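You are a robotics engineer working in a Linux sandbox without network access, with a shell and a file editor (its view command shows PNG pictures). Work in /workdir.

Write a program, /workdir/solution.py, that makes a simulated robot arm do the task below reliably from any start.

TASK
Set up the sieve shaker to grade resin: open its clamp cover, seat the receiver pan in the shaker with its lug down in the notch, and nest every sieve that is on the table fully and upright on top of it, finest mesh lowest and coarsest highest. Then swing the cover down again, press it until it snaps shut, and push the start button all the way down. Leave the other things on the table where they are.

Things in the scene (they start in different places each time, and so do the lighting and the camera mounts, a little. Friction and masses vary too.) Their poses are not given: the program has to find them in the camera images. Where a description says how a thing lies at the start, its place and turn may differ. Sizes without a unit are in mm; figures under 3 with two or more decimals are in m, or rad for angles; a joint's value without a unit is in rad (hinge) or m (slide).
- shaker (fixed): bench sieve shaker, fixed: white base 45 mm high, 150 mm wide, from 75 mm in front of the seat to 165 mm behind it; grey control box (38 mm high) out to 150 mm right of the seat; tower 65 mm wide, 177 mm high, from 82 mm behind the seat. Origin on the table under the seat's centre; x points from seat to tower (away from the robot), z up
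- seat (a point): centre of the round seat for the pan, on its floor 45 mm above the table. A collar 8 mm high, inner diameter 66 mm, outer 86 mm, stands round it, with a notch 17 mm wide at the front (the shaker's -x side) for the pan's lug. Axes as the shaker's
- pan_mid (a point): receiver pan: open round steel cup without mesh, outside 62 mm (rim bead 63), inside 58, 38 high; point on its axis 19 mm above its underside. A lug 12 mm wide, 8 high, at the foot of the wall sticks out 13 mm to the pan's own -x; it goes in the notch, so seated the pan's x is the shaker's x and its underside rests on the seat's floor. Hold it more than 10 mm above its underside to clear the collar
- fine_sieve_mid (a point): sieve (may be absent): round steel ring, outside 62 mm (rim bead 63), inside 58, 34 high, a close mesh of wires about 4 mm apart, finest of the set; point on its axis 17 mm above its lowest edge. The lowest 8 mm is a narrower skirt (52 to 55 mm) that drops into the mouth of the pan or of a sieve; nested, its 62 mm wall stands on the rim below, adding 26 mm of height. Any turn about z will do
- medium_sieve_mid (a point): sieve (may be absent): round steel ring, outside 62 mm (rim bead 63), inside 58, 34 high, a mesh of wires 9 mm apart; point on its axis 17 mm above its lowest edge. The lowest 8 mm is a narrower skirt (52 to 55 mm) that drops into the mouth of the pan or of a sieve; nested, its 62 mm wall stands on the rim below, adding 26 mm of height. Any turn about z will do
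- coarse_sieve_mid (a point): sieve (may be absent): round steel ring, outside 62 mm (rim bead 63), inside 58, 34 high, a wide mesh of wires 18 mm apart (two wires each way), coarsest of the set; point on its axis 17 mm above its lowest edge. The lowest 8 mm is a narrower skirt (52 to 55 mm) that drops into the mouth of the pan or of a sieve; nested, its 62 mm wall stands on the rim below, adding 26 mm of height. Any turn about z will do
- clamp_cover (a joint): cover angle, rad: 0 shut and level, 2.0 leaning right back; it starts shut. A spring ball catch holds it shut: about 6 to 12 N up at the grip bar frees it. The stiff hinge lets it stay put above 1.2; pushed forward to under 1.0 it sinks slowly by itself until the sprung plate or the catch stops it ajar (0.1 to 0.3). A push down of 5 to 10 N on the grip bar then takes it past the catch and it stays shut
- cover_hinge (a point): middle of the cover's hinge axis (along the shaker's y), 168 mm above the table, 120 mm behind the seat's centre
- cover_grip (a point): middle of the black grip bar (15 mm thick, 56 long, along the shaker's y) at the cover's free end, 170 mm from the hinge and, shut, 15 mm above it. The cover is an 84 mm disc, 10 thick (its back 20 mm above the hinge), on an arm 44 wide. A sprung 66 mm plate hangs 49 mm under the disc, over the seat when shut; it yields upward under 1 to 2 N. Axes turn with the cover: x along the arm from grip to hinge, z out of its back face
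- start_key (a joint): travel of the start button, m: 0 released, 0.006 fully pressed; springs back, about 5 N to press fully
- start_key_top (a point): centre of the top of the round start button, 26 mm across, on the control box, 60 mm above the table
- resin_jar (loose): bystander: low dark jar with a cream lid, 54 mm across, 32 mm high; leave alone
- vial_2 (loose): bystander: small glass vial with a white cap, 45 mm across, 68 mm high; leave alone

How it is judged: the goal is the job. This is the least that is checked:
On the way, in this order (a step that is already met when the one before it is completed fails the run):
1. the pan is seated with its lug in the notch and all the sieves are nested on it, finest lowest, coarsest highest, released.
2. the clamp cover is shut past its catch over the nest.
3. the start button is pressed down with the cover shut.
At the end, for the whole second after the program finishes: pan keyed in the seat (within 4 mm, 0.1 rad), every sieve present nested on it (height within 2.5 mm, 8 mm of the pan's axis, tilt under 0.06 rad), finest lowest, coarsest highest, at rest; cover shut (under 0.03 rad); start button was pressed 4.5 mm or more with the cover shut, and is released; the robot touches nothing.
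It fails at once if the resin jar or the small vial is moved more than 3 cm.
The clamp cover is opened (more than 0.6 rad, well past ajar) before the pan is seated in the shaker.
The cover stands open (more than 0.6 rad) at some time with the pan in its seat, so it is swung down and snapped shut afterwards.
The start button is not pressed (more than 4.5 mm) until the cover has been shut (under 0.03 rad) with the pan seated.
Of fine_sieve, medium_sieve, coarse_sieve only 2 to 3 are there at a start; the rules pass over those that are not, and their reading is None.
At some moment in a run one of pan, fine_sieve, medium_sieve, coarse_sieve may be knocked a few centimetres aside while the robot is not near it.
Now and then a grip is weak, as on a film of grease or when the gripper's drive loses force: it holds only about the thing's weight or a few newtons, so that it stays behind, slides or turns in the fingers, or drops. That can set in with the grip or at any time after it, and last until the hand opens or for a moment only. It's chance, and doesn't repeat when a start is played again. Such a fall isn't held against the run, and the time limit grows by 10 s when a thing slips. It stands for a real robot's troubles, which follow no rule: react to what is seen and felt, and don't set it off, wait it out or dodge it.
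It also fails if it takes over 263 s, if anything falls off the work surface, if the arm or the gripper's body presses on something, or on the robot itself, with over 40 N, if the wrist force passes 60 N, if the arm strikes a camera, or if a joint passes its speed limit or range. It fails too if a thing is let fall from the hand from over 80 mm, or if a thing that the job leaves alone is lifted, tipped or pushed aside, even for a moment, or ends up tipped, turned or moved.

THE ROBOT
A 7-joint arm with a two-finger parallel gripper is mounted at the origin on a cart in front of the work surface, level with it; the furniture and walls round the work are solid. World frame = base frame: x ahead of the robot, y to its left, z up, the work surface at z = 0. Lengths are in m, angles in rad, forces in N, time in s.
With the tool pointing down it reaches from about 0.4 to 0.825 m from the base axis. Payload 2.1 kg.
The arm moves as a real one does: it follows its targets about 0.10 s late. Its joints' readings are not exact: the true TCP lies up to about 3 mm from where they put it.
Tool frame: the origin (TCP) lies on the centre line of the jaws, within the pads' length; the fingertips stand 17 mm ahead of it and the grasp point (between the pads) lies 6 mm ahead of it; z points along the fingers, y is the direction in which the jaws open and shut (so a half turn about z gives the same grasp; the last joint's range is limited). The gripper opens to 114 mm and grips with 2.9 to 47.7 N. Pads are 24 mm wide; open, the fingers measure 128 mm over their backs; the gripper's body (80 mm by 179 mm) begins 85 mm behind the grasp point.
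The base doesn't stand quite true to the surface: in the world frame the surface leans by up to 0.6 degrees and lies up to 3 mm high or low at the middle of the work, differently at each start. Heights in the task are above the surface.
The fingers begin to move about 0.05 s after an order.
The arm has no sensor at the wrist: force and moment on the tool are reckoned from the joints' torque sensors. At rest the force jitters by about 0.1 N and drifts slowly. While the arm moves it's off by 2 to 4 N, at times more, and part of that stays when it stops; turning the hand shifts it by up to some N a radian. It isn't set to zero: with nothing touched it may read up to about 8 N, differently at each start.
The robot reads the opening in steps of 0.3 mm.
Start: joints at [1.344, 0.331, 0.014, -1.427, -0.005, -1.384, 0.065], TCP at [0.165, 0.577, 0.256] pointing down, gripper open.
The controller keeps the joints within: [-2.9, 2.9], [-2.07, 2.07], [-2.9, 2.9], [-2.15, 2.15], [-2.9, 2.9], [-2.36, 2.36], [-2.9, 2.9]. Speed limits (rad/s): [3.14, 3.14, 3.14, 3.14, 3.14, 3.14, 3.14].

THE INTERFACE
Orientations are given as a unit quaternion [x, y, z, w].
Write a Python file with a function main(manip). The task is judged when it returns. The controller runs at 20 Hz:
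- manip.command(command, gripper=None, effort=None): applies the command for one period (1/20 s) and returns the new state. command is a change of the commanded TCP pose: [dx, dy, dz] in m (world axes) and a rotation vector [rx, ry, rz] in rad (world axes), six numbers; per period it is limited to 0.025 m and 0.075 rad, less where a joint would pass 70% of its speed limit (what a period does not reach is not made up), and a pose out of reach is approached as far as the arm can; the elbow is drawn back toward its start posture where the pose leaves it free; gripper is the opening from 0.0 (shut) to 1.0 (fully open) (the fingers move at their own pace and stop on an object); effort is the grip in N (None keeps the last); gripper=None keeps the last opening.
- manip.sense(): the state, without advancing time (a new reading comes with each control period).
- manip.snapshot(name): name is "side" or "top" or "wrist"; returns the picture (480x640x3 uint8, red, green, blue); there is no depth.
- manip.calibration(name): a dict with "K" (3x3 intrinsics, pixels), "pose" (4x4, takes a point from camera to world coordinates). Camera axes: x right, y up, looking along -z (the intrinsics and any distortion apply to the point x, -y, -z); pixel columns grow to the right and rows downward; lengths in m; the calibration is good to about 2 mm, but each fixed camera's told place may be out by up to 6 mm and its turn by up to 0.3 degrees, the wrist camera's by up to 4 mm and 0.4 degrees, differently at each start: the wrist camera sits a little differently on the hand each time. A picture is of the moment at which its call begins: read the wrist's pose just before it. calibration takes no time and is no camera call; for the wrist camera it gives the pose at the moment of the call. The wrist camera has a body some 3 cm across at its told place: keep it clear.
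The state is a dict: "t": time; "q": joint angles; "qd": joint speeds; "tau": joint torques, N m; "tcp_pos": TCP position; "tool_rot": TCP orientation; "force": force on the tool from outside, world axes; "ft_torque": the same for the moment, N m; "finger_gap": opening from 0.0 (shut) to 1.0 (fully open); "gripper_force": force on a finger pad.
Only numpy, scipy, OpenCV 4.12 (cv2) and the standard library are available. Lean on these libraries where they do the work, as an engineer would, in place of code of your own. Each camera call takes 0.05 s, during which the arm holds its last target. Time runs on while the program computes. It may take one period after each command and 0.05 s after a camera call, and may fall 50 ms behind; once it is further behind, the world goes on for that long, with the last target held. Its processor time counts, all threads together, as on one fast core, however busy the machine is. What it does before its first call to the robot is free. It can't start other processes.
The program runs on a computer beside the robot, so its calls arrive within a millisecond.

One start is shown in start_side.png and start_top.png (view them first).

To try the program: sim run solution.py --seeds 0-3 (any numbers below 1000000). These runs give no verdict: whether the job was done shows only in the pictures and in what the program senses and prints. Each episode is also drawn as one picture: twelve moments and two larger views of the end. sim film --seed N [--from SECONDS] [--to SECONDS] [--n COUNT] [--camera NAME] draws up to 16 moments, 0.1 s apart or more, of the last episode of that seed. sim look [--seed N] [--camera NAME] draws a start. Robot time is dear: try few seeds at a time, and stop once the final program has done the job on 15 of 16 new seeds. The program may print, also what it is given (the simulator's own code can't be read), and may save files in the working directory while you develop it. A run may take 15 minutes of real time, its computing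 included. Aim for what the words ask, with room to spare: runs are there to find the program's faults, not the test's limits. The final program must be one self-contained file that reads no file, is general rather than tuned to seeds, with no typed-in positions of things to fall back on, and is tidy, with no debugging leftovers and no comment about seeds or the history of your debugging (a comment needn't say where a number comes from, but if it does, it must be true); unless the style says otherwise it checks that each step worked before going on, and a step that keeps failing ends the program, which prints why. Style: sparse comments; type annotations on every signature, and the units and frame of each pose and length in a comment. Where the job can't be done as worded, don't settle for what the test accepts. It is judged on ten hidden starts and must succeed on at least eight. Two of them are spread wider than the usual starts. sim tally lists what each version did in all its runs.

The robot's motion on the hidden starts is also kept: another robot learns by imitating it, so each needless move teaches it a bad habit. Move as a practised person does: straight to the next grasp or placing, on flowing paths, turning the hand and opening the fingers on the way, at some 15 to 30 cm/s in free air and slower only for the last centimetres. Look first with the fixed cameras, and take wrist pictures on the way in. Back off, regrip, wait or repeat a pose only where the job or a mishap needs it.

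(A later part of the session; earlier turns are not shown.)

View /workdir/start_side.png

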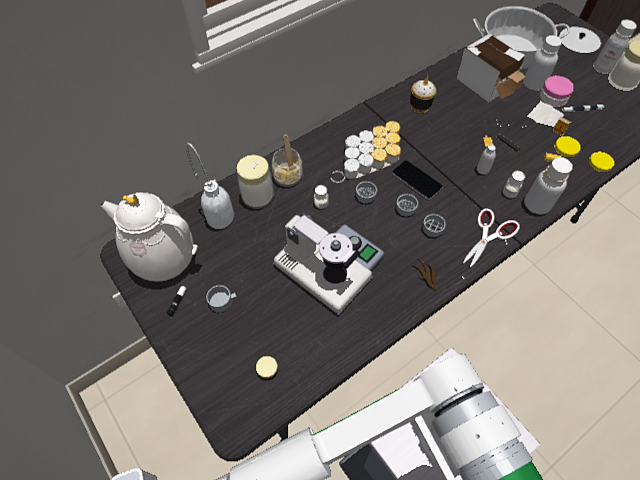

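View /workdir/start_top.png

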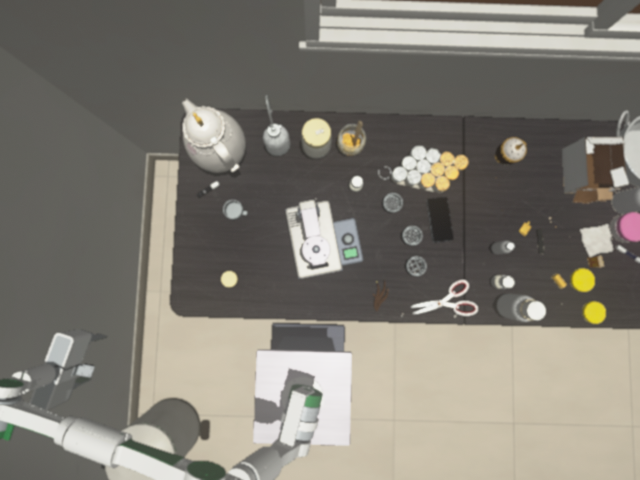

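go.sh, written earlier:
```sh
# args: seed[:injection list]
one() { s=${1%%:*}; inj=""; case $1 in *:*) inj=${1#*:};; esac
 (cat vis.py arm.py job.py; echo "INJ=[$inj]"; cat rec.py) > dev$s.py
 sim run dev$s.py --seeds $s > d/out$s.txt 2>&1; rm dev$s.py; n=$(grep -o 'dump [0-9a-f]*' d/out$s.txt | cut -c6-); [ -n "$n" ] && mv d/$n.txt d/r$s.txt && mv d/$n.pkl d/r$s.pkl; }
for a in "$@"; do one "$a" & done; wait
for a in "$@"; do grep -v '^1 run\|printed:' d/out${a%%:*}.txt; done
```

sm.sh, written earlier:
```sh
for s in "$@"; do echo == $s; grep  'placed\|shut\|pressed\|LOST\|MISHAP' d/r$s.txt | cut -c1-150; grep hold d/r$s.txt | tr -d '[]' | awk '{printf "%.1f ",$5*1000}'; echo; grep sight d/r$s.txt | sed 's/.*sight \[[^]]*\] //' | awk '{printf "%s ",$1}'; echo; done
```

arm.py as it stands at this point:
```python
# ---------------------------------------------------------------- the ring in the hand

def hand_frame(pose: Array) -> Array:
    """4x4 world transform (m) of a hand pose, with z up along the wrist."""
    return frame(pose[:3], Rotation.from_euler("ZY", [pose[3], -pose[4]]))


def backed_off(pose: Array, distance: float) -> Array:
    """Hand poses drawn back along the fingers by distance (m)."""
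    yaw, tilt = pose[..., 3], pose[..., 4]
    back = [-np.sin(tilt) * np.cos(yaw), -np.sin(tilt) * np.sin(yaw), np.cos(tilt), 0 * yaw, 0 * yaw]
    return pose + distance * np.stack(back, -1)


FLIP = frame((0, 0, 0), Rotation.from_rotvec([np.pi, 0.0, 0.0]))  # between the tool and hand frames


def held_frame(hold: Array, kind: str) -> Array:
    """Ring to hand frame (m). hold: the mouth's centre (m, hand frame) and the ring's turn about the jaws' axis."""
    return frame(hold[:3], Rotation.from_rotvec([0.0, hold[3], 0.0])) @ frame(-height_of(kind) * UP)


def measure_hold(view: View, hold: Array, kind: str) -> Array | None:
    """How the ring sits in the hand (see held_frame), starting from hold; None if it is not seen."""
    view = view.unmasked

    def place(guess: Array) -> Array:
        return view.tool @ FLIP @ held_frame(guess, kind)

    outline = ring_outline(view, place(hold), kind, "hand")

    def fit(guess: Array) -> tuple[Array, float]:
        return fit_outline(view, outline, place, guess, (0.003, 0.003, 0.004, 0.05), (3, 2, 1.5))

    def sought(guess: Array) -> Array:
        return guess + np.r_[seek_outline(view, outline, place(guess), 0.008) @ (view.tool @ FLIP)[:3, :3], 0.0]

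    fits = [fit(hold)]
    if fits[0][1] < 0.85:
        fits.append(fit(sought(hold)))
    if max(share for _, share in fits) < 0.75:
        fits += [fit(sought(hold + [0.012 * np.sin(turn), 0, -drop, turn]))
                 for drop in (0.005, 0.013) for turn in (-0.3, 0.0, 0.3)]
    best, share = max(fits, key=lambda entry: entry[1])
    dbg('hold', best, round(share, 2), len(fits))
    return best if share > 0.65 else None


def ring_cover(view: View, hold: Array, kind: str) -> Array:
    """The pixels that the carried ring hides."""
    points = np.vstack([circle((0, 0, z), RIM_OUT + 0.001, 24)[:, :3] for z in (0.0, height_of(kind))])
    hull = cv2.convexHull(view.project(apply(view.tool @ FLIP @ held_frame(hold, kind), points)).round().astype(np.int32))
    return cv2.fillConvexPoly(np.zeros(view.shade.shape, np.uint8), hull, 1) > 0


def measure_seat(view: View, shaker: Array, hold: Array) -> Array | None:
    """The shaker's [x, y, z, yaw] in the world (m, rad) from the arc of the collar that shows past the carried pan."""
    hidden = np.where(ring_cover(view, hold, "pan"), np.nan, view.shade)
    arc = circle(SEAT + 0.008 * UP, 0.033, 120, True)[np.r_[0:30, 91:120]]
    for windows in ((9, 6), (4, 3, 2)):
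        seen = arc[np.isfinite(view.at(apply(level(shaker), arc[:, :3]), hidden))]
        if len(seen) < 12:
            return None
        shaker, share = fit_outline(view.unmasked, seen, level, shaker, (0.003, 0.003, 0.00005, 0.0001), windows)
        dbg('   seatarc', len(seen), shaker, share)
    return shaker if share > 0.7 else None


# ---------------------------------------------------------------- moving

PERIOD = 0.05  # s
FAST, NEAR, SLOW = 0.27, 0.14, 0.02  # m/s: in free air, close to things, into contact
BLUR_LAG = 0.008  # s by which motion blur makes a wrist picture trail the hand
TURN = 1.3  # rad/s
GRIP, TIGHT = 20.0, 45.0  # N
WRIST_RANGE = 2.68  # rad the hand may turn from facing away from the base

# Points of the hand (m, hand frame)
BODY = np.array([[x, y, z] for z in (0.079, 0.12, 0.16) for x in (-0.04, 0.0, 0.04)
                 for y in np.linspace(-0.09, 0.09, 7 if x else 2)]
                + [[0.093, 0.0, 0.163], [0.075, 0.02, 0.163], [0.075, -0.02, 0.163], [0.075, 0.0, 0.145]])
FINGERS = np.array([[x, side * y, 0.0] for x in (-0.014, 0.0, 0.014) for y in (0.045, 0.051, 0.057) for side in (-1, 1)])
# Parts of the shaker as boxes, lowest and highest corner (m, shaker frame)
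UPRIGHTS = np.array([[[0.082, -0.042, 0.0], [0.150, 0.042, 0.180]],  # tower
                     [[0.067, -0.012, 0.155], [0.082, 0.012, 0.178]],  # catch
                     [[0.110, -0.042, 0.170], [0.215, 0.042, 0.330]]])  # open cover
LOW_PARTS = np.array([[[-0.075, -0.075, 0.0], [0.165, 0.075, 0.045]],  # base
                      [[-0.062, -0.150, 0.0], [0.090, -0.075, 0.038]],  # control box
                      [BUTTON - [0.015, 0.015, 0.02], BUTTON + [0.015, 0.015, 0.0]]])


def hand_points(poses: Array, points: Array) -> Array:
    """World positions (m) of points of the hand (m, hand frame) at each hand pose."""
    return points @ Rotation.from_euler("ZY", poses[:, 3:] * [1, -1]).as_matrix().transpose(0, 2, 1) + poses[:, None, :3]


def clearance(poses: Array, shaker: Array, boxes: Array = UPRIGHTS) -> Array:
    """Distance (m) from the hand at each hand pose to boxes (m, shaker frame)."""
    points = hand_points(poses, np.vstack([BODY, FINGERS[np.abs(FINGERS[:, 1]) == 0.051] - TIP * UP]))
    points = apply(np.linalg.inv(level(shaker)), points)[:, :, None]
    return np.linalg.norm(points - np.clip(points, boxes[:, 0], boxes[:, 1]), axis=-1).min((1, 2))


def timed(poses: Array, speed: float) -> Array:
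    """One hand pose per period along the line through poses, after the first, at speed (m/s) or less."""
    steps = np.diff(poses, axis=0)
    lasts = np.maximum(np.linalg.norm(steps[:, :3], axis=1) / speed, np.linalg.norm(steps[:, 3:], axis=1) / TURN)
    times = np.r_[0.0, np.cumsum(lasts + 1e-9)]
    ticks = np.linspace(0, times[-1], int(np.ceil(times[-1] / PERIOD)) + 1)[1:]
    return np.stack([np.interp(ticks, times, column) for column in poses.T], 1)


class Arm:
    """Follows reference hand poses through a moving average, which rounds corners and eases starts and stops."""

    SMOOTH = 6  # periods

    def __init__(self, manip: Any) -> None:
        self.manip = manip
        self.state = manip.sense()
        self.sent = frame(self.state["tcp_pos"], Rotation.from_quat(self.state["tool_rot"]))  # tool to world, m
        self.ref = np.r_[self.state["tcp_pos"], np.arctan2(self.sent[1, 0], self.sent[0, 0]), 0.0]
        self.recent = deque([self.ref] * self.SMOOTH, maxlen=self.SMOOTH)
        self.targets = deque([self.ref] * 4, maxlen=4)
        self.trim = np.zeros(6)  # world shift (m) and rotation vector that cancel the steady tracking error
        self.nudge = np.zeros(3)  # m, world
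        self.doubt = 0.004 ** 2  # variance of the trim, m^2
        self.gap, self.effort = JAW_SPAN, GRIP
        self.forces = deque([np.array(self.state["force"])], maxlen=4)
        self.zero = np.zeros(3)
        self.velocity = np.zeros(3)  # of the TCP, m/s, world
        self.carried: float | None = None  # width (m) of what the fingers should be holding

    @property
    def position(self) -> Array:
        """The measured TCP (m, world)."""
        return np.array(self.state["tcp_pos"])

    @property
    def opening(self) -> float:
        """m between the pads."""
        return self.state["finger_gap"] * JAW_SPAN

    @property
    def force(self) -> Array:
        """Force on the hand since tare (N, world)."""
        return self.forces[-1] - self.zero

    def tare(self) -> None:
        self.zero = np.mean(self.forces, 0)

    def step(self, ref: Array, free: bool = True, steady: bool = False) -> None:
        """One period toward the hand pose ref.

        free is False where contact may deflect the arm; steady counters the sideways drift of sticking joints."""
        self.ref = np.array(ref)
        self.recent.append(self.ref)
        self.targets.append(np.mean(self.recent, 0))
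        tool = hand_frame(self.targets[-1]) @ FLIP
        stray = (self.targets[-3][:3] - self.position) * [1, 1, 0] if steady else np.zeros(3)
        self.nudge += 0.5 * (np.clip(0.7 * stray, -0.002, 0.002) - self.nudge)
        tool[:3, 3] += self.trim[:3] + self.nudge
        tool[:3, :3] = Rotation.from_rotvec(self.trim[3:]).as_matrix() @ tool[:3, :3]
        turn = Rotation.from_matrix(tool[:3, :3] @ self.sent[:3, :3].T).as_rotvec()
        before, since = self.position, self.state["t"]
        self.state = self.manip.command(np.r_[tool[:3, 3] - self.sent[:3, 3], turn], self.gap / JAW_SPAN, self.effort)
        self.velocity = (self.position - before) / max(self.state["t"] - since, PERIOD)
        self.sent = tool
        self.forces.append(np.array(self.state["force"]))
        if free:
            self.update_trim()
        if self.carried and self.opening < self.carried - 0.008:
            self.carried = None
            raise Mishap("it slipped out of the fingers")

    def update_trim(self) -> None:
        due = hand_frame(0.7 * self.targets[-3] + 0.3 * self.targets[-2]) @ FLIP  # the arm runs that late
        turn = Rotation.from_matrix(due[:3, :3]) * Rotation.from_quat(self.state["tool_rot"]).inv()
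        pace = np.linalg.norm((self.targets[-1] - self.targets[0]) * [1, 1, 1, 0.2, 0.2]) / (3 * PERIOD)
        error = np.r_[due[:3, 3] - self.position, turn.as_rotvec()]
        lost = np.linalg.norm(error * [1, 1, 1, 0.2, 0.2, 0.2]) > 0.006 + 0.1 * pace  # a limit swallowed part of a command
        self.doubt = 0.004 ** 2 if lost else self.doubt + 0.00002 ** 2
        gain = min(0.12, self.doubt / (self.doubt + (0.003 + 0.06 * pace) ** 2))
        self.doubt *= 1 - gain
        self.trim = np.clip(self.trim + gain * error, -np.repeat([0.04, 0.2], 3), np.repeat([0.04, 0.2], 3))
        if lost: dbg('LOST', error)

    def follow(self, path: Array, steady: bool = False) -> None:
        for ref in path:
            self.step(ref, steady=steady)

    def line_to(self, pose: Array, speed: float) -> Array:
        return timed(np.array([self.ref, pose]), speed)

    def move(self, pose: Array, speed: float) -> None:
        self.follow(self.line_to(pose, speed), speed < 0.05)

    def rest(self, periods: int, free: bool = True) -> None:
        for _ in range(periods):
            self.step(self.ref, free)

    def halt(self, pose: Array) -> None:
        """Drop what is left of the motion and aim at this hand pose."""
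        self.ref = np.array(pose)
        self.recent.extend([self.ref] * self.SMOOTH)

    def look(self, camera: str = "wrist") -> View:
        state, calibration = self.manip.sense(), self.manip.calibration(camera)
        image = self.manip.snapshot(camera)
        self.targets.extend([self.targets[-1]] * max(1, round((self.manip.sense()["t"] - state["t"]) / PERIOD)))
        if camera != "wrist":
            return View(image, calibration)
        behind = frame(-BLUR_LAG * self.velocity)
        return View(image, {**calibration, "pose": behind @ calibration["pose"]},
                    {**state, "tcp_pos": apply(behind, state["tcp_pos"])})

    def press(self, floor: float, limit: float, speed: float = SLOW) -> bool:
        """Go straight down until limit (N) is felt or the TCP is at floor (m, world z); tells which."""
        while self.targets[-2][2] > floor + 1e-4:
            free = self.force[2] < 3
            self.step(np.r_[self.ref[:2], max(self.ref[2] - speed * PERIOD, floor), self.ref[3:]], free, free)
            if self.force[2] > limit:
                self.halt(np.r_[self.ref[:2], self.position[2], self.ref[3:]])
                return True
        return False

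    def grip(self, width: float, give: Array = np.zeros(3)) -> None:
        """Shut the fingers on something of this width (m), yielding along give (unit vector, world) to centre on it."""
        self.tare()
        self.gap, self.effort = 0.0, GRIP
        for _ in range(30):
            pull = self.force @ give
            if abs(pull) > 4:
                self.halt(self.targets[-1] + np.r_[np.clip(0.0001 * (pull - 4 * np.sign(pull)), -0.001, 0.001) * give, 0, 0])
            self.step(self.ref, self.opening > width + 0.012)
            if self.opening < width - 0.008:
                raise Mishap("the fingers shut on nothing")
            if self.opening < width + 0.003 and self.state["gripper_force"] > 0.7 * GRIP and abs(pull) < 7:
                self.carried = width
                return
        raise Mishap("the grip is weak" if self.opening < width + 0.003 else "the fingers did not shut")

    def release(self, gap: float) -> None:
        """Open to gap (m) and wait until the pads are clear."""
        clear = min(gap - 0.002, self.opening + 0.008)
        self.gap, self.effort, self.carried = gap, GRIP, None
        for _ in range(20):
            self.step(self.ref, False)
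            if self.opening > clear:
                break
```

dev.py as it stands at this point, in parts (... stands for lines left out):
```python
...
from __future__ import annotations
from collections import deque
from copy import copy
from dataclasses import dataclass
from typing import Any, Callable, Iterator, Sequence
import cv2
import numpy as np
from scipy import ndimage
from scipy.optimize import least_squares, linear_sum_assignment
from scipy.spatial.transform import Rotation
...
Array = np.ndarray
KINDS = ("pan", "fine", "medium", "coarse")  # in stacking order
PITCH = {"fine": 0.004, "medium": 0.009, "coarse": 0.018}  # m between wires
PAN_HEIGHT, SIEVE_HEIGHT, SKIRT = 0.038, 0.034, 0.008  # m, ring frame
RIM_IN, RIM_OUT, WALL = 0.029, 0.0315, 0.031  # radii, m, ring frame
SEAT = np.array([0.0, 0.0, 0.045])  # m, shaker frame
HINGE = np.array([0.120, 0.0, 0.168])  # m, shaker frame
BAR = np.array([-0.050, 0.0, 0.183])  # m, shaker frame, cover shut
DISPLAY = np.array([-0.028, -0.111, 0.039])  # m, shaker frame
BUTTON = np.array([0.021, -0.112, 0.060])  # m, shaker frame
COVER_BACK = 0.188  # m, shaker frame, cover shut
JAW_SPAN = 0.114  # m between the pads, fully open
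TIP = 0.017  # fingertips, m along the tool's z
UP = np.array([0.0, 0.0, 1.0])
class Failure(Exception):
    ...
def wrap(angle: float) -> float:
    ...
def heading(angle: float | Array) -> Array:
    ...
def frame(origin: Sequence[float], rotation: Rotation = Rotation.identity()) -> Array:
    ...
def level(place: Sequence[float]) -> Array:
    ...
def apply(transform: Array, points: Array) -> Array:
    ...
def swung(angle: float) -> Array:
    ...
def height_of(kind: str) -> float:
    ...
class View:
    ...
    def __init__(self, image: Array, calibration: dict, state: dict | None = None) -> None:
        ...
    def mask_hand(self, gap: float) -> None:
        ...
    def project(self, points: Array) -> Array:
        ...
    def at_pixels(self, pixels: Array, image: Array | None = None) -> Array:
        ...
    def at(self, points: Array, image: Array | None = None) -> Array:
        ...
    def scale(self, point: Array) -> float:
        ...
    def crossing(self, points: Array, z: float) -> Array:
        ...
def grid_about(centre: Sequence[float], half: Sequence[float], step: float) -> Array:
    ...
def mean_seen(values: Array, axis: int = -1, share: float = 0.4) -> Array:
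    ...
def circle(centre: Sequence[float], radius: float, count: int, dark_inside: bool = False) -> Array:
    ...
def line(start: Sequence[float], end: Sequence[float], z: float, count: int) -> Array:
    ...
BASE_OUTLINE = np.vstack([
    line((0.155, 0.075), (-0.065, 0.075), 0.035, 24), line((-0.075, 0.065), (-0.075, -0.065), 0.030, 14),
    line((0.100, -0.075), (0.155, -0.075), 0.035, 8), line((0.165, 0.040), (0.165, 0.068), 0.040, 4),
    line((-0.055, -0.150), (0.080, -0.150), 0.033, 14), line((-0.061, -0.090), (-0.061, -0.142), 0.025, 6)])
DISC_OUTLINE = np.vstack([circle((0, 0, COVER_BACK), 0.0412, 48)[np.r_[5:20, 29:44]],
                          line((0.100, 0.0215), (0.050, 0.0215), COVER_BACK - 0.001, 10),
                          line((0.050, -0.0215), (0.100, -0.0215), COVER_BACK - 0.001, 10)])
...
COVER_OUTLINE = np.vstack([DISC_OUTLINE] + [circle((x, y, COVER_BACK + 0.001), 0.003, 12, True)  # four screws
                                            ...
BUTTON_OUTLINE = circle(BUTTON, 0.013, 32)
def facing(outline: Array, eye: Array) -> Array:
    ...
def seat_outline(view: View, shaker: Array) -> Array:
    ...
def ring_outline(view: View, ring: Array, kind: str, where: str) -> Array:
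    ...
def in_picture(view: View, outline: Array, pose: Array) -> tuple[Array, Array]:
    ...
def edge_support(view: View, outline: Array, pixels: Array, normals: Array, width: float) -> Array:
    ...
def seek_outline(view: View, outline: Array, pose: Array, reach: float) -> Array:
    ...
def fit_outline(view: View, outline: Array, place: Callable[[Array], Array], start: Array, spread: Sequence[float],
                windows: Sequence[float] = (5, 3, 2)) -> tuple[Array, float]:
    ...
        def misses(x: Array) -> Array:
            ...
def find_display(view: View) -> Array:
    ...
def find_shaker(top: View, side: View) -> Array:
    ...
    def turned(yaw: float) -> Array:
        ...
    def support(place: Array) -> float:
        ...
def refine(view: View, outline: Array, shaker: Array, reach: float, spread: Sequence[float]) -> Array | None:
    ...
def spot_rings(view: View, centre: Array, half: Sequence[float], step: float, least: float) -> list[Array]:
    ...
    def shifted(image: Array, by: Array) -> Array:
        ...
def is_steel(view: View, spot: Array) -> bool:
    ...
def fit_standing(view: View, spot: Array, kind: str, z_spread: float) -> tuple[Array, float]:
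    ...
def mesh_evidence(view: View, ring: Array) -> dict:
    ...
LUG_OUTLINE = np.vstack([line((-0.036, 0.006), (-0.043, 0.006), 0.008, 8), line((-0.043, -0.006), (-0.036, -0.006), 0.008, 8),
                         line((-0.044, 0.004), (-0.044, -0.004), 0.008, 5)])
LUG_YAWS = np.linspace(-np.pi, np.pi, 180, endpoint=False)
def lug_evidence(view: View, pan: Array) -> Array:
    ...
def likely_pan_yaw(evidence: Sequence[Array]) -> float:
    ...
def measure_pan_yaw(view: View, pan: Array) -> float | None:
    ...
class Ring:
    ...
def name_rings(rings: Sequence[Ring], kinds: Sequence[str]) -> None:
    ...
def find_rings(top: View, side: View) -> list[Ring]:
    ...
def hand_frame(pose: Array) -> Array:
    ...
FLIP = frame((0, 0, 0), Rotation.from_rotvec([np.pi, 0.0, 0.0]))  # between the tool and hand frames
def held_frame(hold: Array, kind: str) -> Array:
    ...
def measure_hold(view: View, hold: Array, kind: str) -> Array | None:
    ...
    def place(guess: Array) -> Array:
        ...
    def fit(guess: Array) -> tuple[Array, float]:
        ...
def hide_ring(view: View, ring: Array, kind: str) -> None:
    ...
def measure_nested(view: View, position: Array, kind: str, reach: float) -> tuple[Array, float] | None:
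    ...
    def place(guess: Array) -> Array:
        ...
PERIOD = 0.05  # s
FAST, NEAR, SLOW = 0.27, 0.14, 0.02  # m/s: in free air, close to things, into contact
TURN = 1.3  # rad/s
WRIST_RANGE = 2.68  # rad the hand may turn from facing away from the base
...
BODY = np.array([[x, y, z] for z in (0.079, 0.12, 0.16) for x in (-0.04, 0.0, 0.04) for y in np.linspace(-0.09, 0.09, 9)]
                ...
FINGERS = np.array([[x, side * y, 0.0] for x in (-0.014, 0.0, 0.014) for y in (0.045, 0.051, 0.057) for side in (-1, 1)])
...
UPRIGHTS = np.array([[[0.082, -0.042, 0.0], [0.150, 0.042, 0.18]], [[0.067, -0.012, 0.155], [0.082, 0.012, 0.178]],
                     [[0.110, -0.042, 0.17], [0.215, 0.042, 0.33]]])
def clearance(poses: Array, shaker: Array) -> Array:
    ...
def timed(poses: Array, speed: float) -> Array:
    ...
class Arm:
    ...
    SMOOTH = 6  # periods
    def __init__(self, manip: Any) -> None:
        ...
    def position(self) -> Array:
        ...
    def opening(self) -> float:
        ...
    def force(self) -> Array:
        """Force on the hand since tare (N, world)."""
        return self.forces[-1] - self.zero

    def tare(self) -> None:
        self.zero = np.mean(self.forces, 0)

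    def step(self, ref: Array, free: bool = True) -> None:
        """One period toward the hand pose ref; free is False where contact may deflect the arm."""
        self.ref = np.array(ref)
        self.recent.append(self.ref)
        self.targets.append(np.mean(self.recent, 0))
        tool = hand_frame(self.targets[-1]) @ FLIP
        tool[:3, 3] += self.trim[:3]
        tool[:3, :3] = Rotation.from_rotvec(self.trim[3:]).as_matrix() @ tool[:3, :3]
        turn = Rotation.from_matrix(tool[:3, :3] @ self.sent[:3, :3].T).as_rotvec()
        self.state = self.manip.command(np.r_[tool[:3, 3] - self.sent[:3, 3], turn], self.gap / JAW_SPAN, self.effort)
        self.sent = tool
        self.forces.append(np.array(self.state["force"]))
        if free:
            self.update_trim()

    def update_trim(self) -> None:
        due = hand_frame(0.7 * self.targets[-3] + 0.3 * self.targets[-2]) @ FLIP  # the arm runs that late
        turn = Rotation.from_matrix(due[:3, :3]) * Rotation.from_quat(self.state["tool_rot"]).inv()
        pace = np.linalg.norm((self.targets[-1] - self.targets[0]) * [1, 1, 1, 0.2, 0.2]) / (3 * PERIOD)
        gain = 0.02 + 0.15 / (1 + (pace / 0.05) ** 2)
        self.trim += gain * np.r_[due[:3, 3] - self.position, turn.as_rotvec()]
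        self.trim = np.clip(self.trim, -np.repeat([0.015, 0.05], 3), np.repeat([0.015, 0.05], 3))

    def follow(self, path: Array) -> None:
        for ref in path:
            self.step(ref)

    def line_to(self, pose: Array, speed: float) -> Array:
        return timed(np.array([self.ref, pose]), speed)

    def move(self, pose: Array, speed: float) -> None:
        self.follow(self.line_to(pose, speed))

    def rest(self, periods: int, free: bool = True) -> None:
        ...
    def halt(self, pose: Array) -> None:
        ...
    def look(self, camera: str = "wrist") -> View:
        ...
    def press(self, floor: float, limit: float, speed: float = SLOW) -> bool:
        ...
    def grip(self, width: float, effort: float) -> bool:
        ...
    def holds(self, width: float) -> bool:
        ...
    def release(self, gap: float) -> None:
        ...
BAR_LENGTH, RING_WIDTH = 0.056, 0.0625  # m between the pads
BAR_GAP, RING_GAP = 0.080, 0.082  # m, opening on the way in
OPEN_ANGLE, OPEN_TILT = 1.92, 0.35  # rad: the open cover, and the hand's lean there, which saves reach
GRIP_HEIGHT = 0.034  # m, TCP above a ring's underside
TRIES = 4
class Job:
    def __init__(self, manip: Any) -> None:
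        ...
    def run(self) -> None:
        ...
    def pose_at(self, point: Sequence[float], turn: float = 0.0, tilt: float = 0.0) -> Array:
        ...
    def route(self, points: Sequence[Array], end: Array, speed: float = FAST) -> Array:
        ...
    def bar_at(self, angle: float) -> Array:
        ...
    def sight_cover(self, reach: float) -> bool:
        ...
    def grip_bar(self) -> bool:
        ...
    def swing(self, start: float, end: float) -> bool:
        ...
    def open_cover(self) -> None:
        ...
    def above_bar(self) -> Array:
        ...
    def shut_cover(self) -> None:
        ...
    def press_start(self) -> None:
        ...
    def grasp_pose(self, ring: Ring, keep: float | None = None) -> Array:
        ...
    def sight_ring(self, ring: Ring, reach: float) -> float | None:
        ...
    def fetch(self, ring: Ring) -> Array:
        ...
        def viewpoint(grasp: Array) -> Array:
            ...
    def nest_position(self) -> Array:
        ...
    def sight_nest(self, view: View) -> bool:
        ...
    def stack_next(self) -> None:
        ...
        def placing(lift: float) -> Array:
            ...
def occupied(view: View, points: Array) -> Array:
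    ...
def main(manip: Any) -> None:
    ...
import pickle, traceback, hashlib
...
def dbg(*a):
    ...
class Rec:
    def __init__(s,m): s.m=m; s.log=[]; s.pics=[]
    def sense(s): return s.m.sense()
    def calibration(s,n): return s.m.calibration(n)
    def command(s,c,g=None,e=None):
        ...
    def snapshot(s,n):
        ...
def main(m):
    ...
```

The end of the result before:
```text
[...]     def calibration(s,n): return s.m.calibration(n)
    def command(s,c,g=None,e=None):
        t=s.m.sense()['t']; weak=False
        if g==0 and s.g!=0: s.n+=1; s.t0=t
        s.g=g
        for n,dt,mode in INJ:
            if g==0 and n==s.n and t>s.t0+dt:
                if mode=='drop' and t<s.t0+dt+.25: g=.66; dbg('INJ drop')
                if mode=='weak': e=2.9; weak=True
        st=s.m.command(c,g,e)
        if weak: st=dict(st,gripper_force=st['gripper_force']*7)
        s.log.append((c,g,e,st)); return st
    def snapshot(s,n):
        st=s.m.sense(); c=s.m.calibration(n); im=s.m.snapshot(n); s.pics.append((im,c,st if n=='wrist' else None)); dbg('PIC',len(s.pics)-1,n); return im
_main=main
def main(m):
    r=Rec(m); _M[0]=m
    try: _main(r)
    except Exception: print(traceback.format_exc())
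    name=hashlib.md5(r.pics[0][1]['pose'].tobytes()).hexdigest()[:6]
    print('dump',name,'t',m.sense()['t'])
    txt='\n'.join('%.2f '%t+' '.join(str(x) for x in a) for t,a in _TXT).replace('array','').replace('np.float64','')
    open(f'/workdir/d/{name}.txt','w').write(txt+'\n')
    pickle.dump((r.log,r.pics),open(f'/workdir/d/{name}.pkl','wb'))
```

```bash
cd /workdir && python3 - <<'E'
s=open('arm.py').read()
s=s.replace("        self.nudge = np.zeros(3)  # m, world\n","")
s=s.replace('''    def step(self, ref: Array, free: bool = True, steady: bool = False) -> None:
        """One period toward the hand pose ref.

        free is False where contact may deflect the arm; steady counters the sideways drift of sticking joints."""
''','''    def step(self, ref: Array, free: bool = True) -> None:
        """One period toward the hand pose ref; free is False where contact may deflect the arm."""
''')
s=s.replace('''        stray = (self.targets[-3][:3] - self.position) * [1, 1, 0] if steady else np.zeros(3)
        self.nudge += 0.5 * (np.clip(0.7 * stray, -0.002, 0.002) - self.nudge)
''','')
s=s.replace("self.trim[:3] + self.nudge","self.trim[:3]")
s=s.replace('''path: Array, steady: bool = False) -> None:
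        for ref in path:
            self.step(ref, steady=steady)''','''path: Array) -> None:
        for ref in path:
            self.step(ref)''')
s=s.replace("self.follow(self.line_to(pose, speed), speed < 0.05)","self.follow(self.line_to(pose, speed))")
s=s.replace('''            free = self.force[2] < 3
            self.step(np.r_[self.ref[:2], max(self.ref[2] - speed * PERIOD, floor), self.ref[3:]], free, free)''','''            self.step(np.r_[self.ref[:2], max(self.ref[2] - speed * PERIOD, floor), self.ref[3:]], self.force[2] < 3)''')
open('arm.py','w').write(s)
E
grep -n "steady\|nudge" arm.py job.py; sh go.sh 12 15 18 19; sh sm.sh 12 15 18 19; cat t8.py
```

```text
arm.py:125:        self.trim = np.zeros(6)  # world shift (m) and rotation vector that cancel the steady tracking error
seed 12: ran (50.51 s, 0.46 s of it while the program computed)
  peaks (forces smoothed over 0.04 s; joint_speed as a share of its limit): {'wrist_N': 18.4, 'joint_speed': 0.45}
    dump 0f3767 t 49.1583
seed 12 drawn, picture: /workdir/pics/film_50_12.png
seed 15: ran (44.82 s, 0.32 s of it while the program computed)
  peaks (forces smoothed over 0.04 s; joint_speed as a share of its limit): {'wrist_N': 24.5, 'joint_speed': 0.35}
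    dump 53c711 t 43.4667
seed 15 drawn, picture: /workdir/pics/film_48_15.png
seed 18: ran (40.83 s, 0.43 s of it while the program computed)
  peaks (forces smoothed over 0.04 s; joint_speed as a share of its limit): {'wrist_N': 21.33, 'joint_speed': 0.35}
    Pan: it does not sit right
    dump fe8907 t 39.4083
seed 18 drawn, picture: /workdir/pics/film_49_18.png
seed 19: ran (47.32 s, 0.27 s of it while the program computed)
  peaks (forces smoothed over 0.04 s; joint_speed as a share of its limit): {'wrist_N': 24.55, 'joint_speed': 0.4}
    dump c5b981 t 46.0167
seed 19 drawn, picture: /workdir/pics/film_51_19.png
== 12
15.11 placed [0.3941 2.2852 5.9619] [-1.3418 -0.8042 11.2461]
16.96 placed [-0.5107 -0.0765  0.389 ] [-0.1422  0.9374  6.9611]
24.06 placed [ 2.2841 -0.2419 -0.5564] [-2.9802  0.4769  9.5172]
31.11 placed [-0.037  -0.2626 -0.268 ] [1.6708 1.0098 6.3723]
39.81 placed [-0.3958  1.4605 -0.3226] [-0.4148  1.4297  7.8047]
44.66 shut [-0.0001  0.0007 -0.0009] [-1.2422 -1.8957 18.8711]
48.41 pressed True 0.008137304618592814 [-1.7907  0.4331 13.657 ]
5.9 6.1 6.0 -0.9 -0.9 -1.0 -0.1 -0.1 -0.2 0.1 0.3 0.1 
0.97 0.38 0.35 0.97 1.0 0.43 1.0 1.0 0.99 1.0 0.31 0.97 
== 15
13.42 placed [-0.2467 -0.663  -0.0511] [-1.0537  0.9274  6.153 ]
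19.07 placed [ 0.0448 -0.4618 -0.8304] [-2.4152  0.7323  7.7763]
26.62 placed [-0.0624 -0.2839 -0.404 ] [ 0.731  -0.6597  8.1953]
34.07 placed [-0.0569 -0.2442 -0.5158] [ 0.7264 -2.4828  6.2198]
38.87 shut [-0.0015 -0.0026  0.0008] [-11.2732  -1.3509  18.7056]
42.67 pressed True 0.009461711711318155 [-2.0442  2.6507 13.355 ]
4.0 4.2 -0.2 0.1 0.0 -1.4 -1.1 -1.0 -2.0 -2.2 -2.2 
0.78 0.97 0.63 0.97 0.53 1.0 0.49 1.0 
== 18
14.11 placed [0.6289 0.0914 3.7793] [ 1.2033 -1.31    6.462 ]
16.51 placed [ 1.0603 -0.1447 -0.5398] [-0.3937 -1.1075  7.4211]
22.31 placed [-0.2126  0.1087 -0.5943] [ 0.6287 -0.7329  7.9556]
29.81 placed [ 0.0301 -0.1391 -0.1942] [ 0.633  -0.5191  8.0094]
34.81 shut [0.0009 0.0017 0.0004] [-7.3139 -3.1535 20.8741]
38.61 pressed True 0.009812246082563175 [ 0.0718  0.7786 11.293 ]
5.0 4.9 4.9 -0.1 -0.2 -0.2 -0.7 -0.8 -0.7 
0.79 1.0 0.96 0.89 0.93 0.74 0.88 
== 19
15.52 placed [-0.2996 -0.439  -0.2003] [ 1.6769 -0.3199  8.0206]
21.47 placed [-0.1379 -0.0889 -0.429 ] [-0.0069  0.4541  8.0822]
29.07 placed [-0.0992 -0.2643 -0.5063] [ 0.7788 -0.4744  6.5815]
36.67 placed [-0.1017 -0.2349 -0.4114] [-0.3618  0.2178  8.7497]
41.52 shut [-0.0001 -0.0012 -0.0015] [-8.7678  0.7356 19.8709]
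45.27 pressed True 0.007105866676210895 [-2.0732  0.5249 13.7744]
5.8 5.8 0.8 0.8 0.8 0.2 0.2 0.1 -0.4 -0.4 -0.5 
0.98 0.91 0.67 0.96 0.56 0.8 0.37 0.95 0.95 0.44 0.64 0.93 
exec(open('off.py').read())
import re
np.set_printoptions(precision=1,linewidth=250)
for n,ks in eval(sys.argv[1]):
  log,P=pics(n);txt=open(f'd/r{n}.txt').read();C=np.cumsum([l[0][:3] for l in log],0);T=np.array([l[3]['t'] for l in log]);X=np.array([l[3]['tcp_pos'] for l in log]);F=np.array([l[3]['force'] for l in log])
  pl=re.findall(r'([\d.]+) placed \[(.*?)\]',txt)
  for k in ks:
    t=float(pl[k][0]);e=np.array(pl[k][1].split(),float)/1e3;i=np.argmin(abs(T-t));tg=X[i]-e;s=slice(i-36,i+2)
    print(n,k);print(' cx',(C[s,0]-C[i,0])*1e3)
    for j in range(3): print(' ','xyz'[j],(X[s,j]-tg[j])*1e3)
    print(' fz',F[s,2]-F[i-10,2])
```

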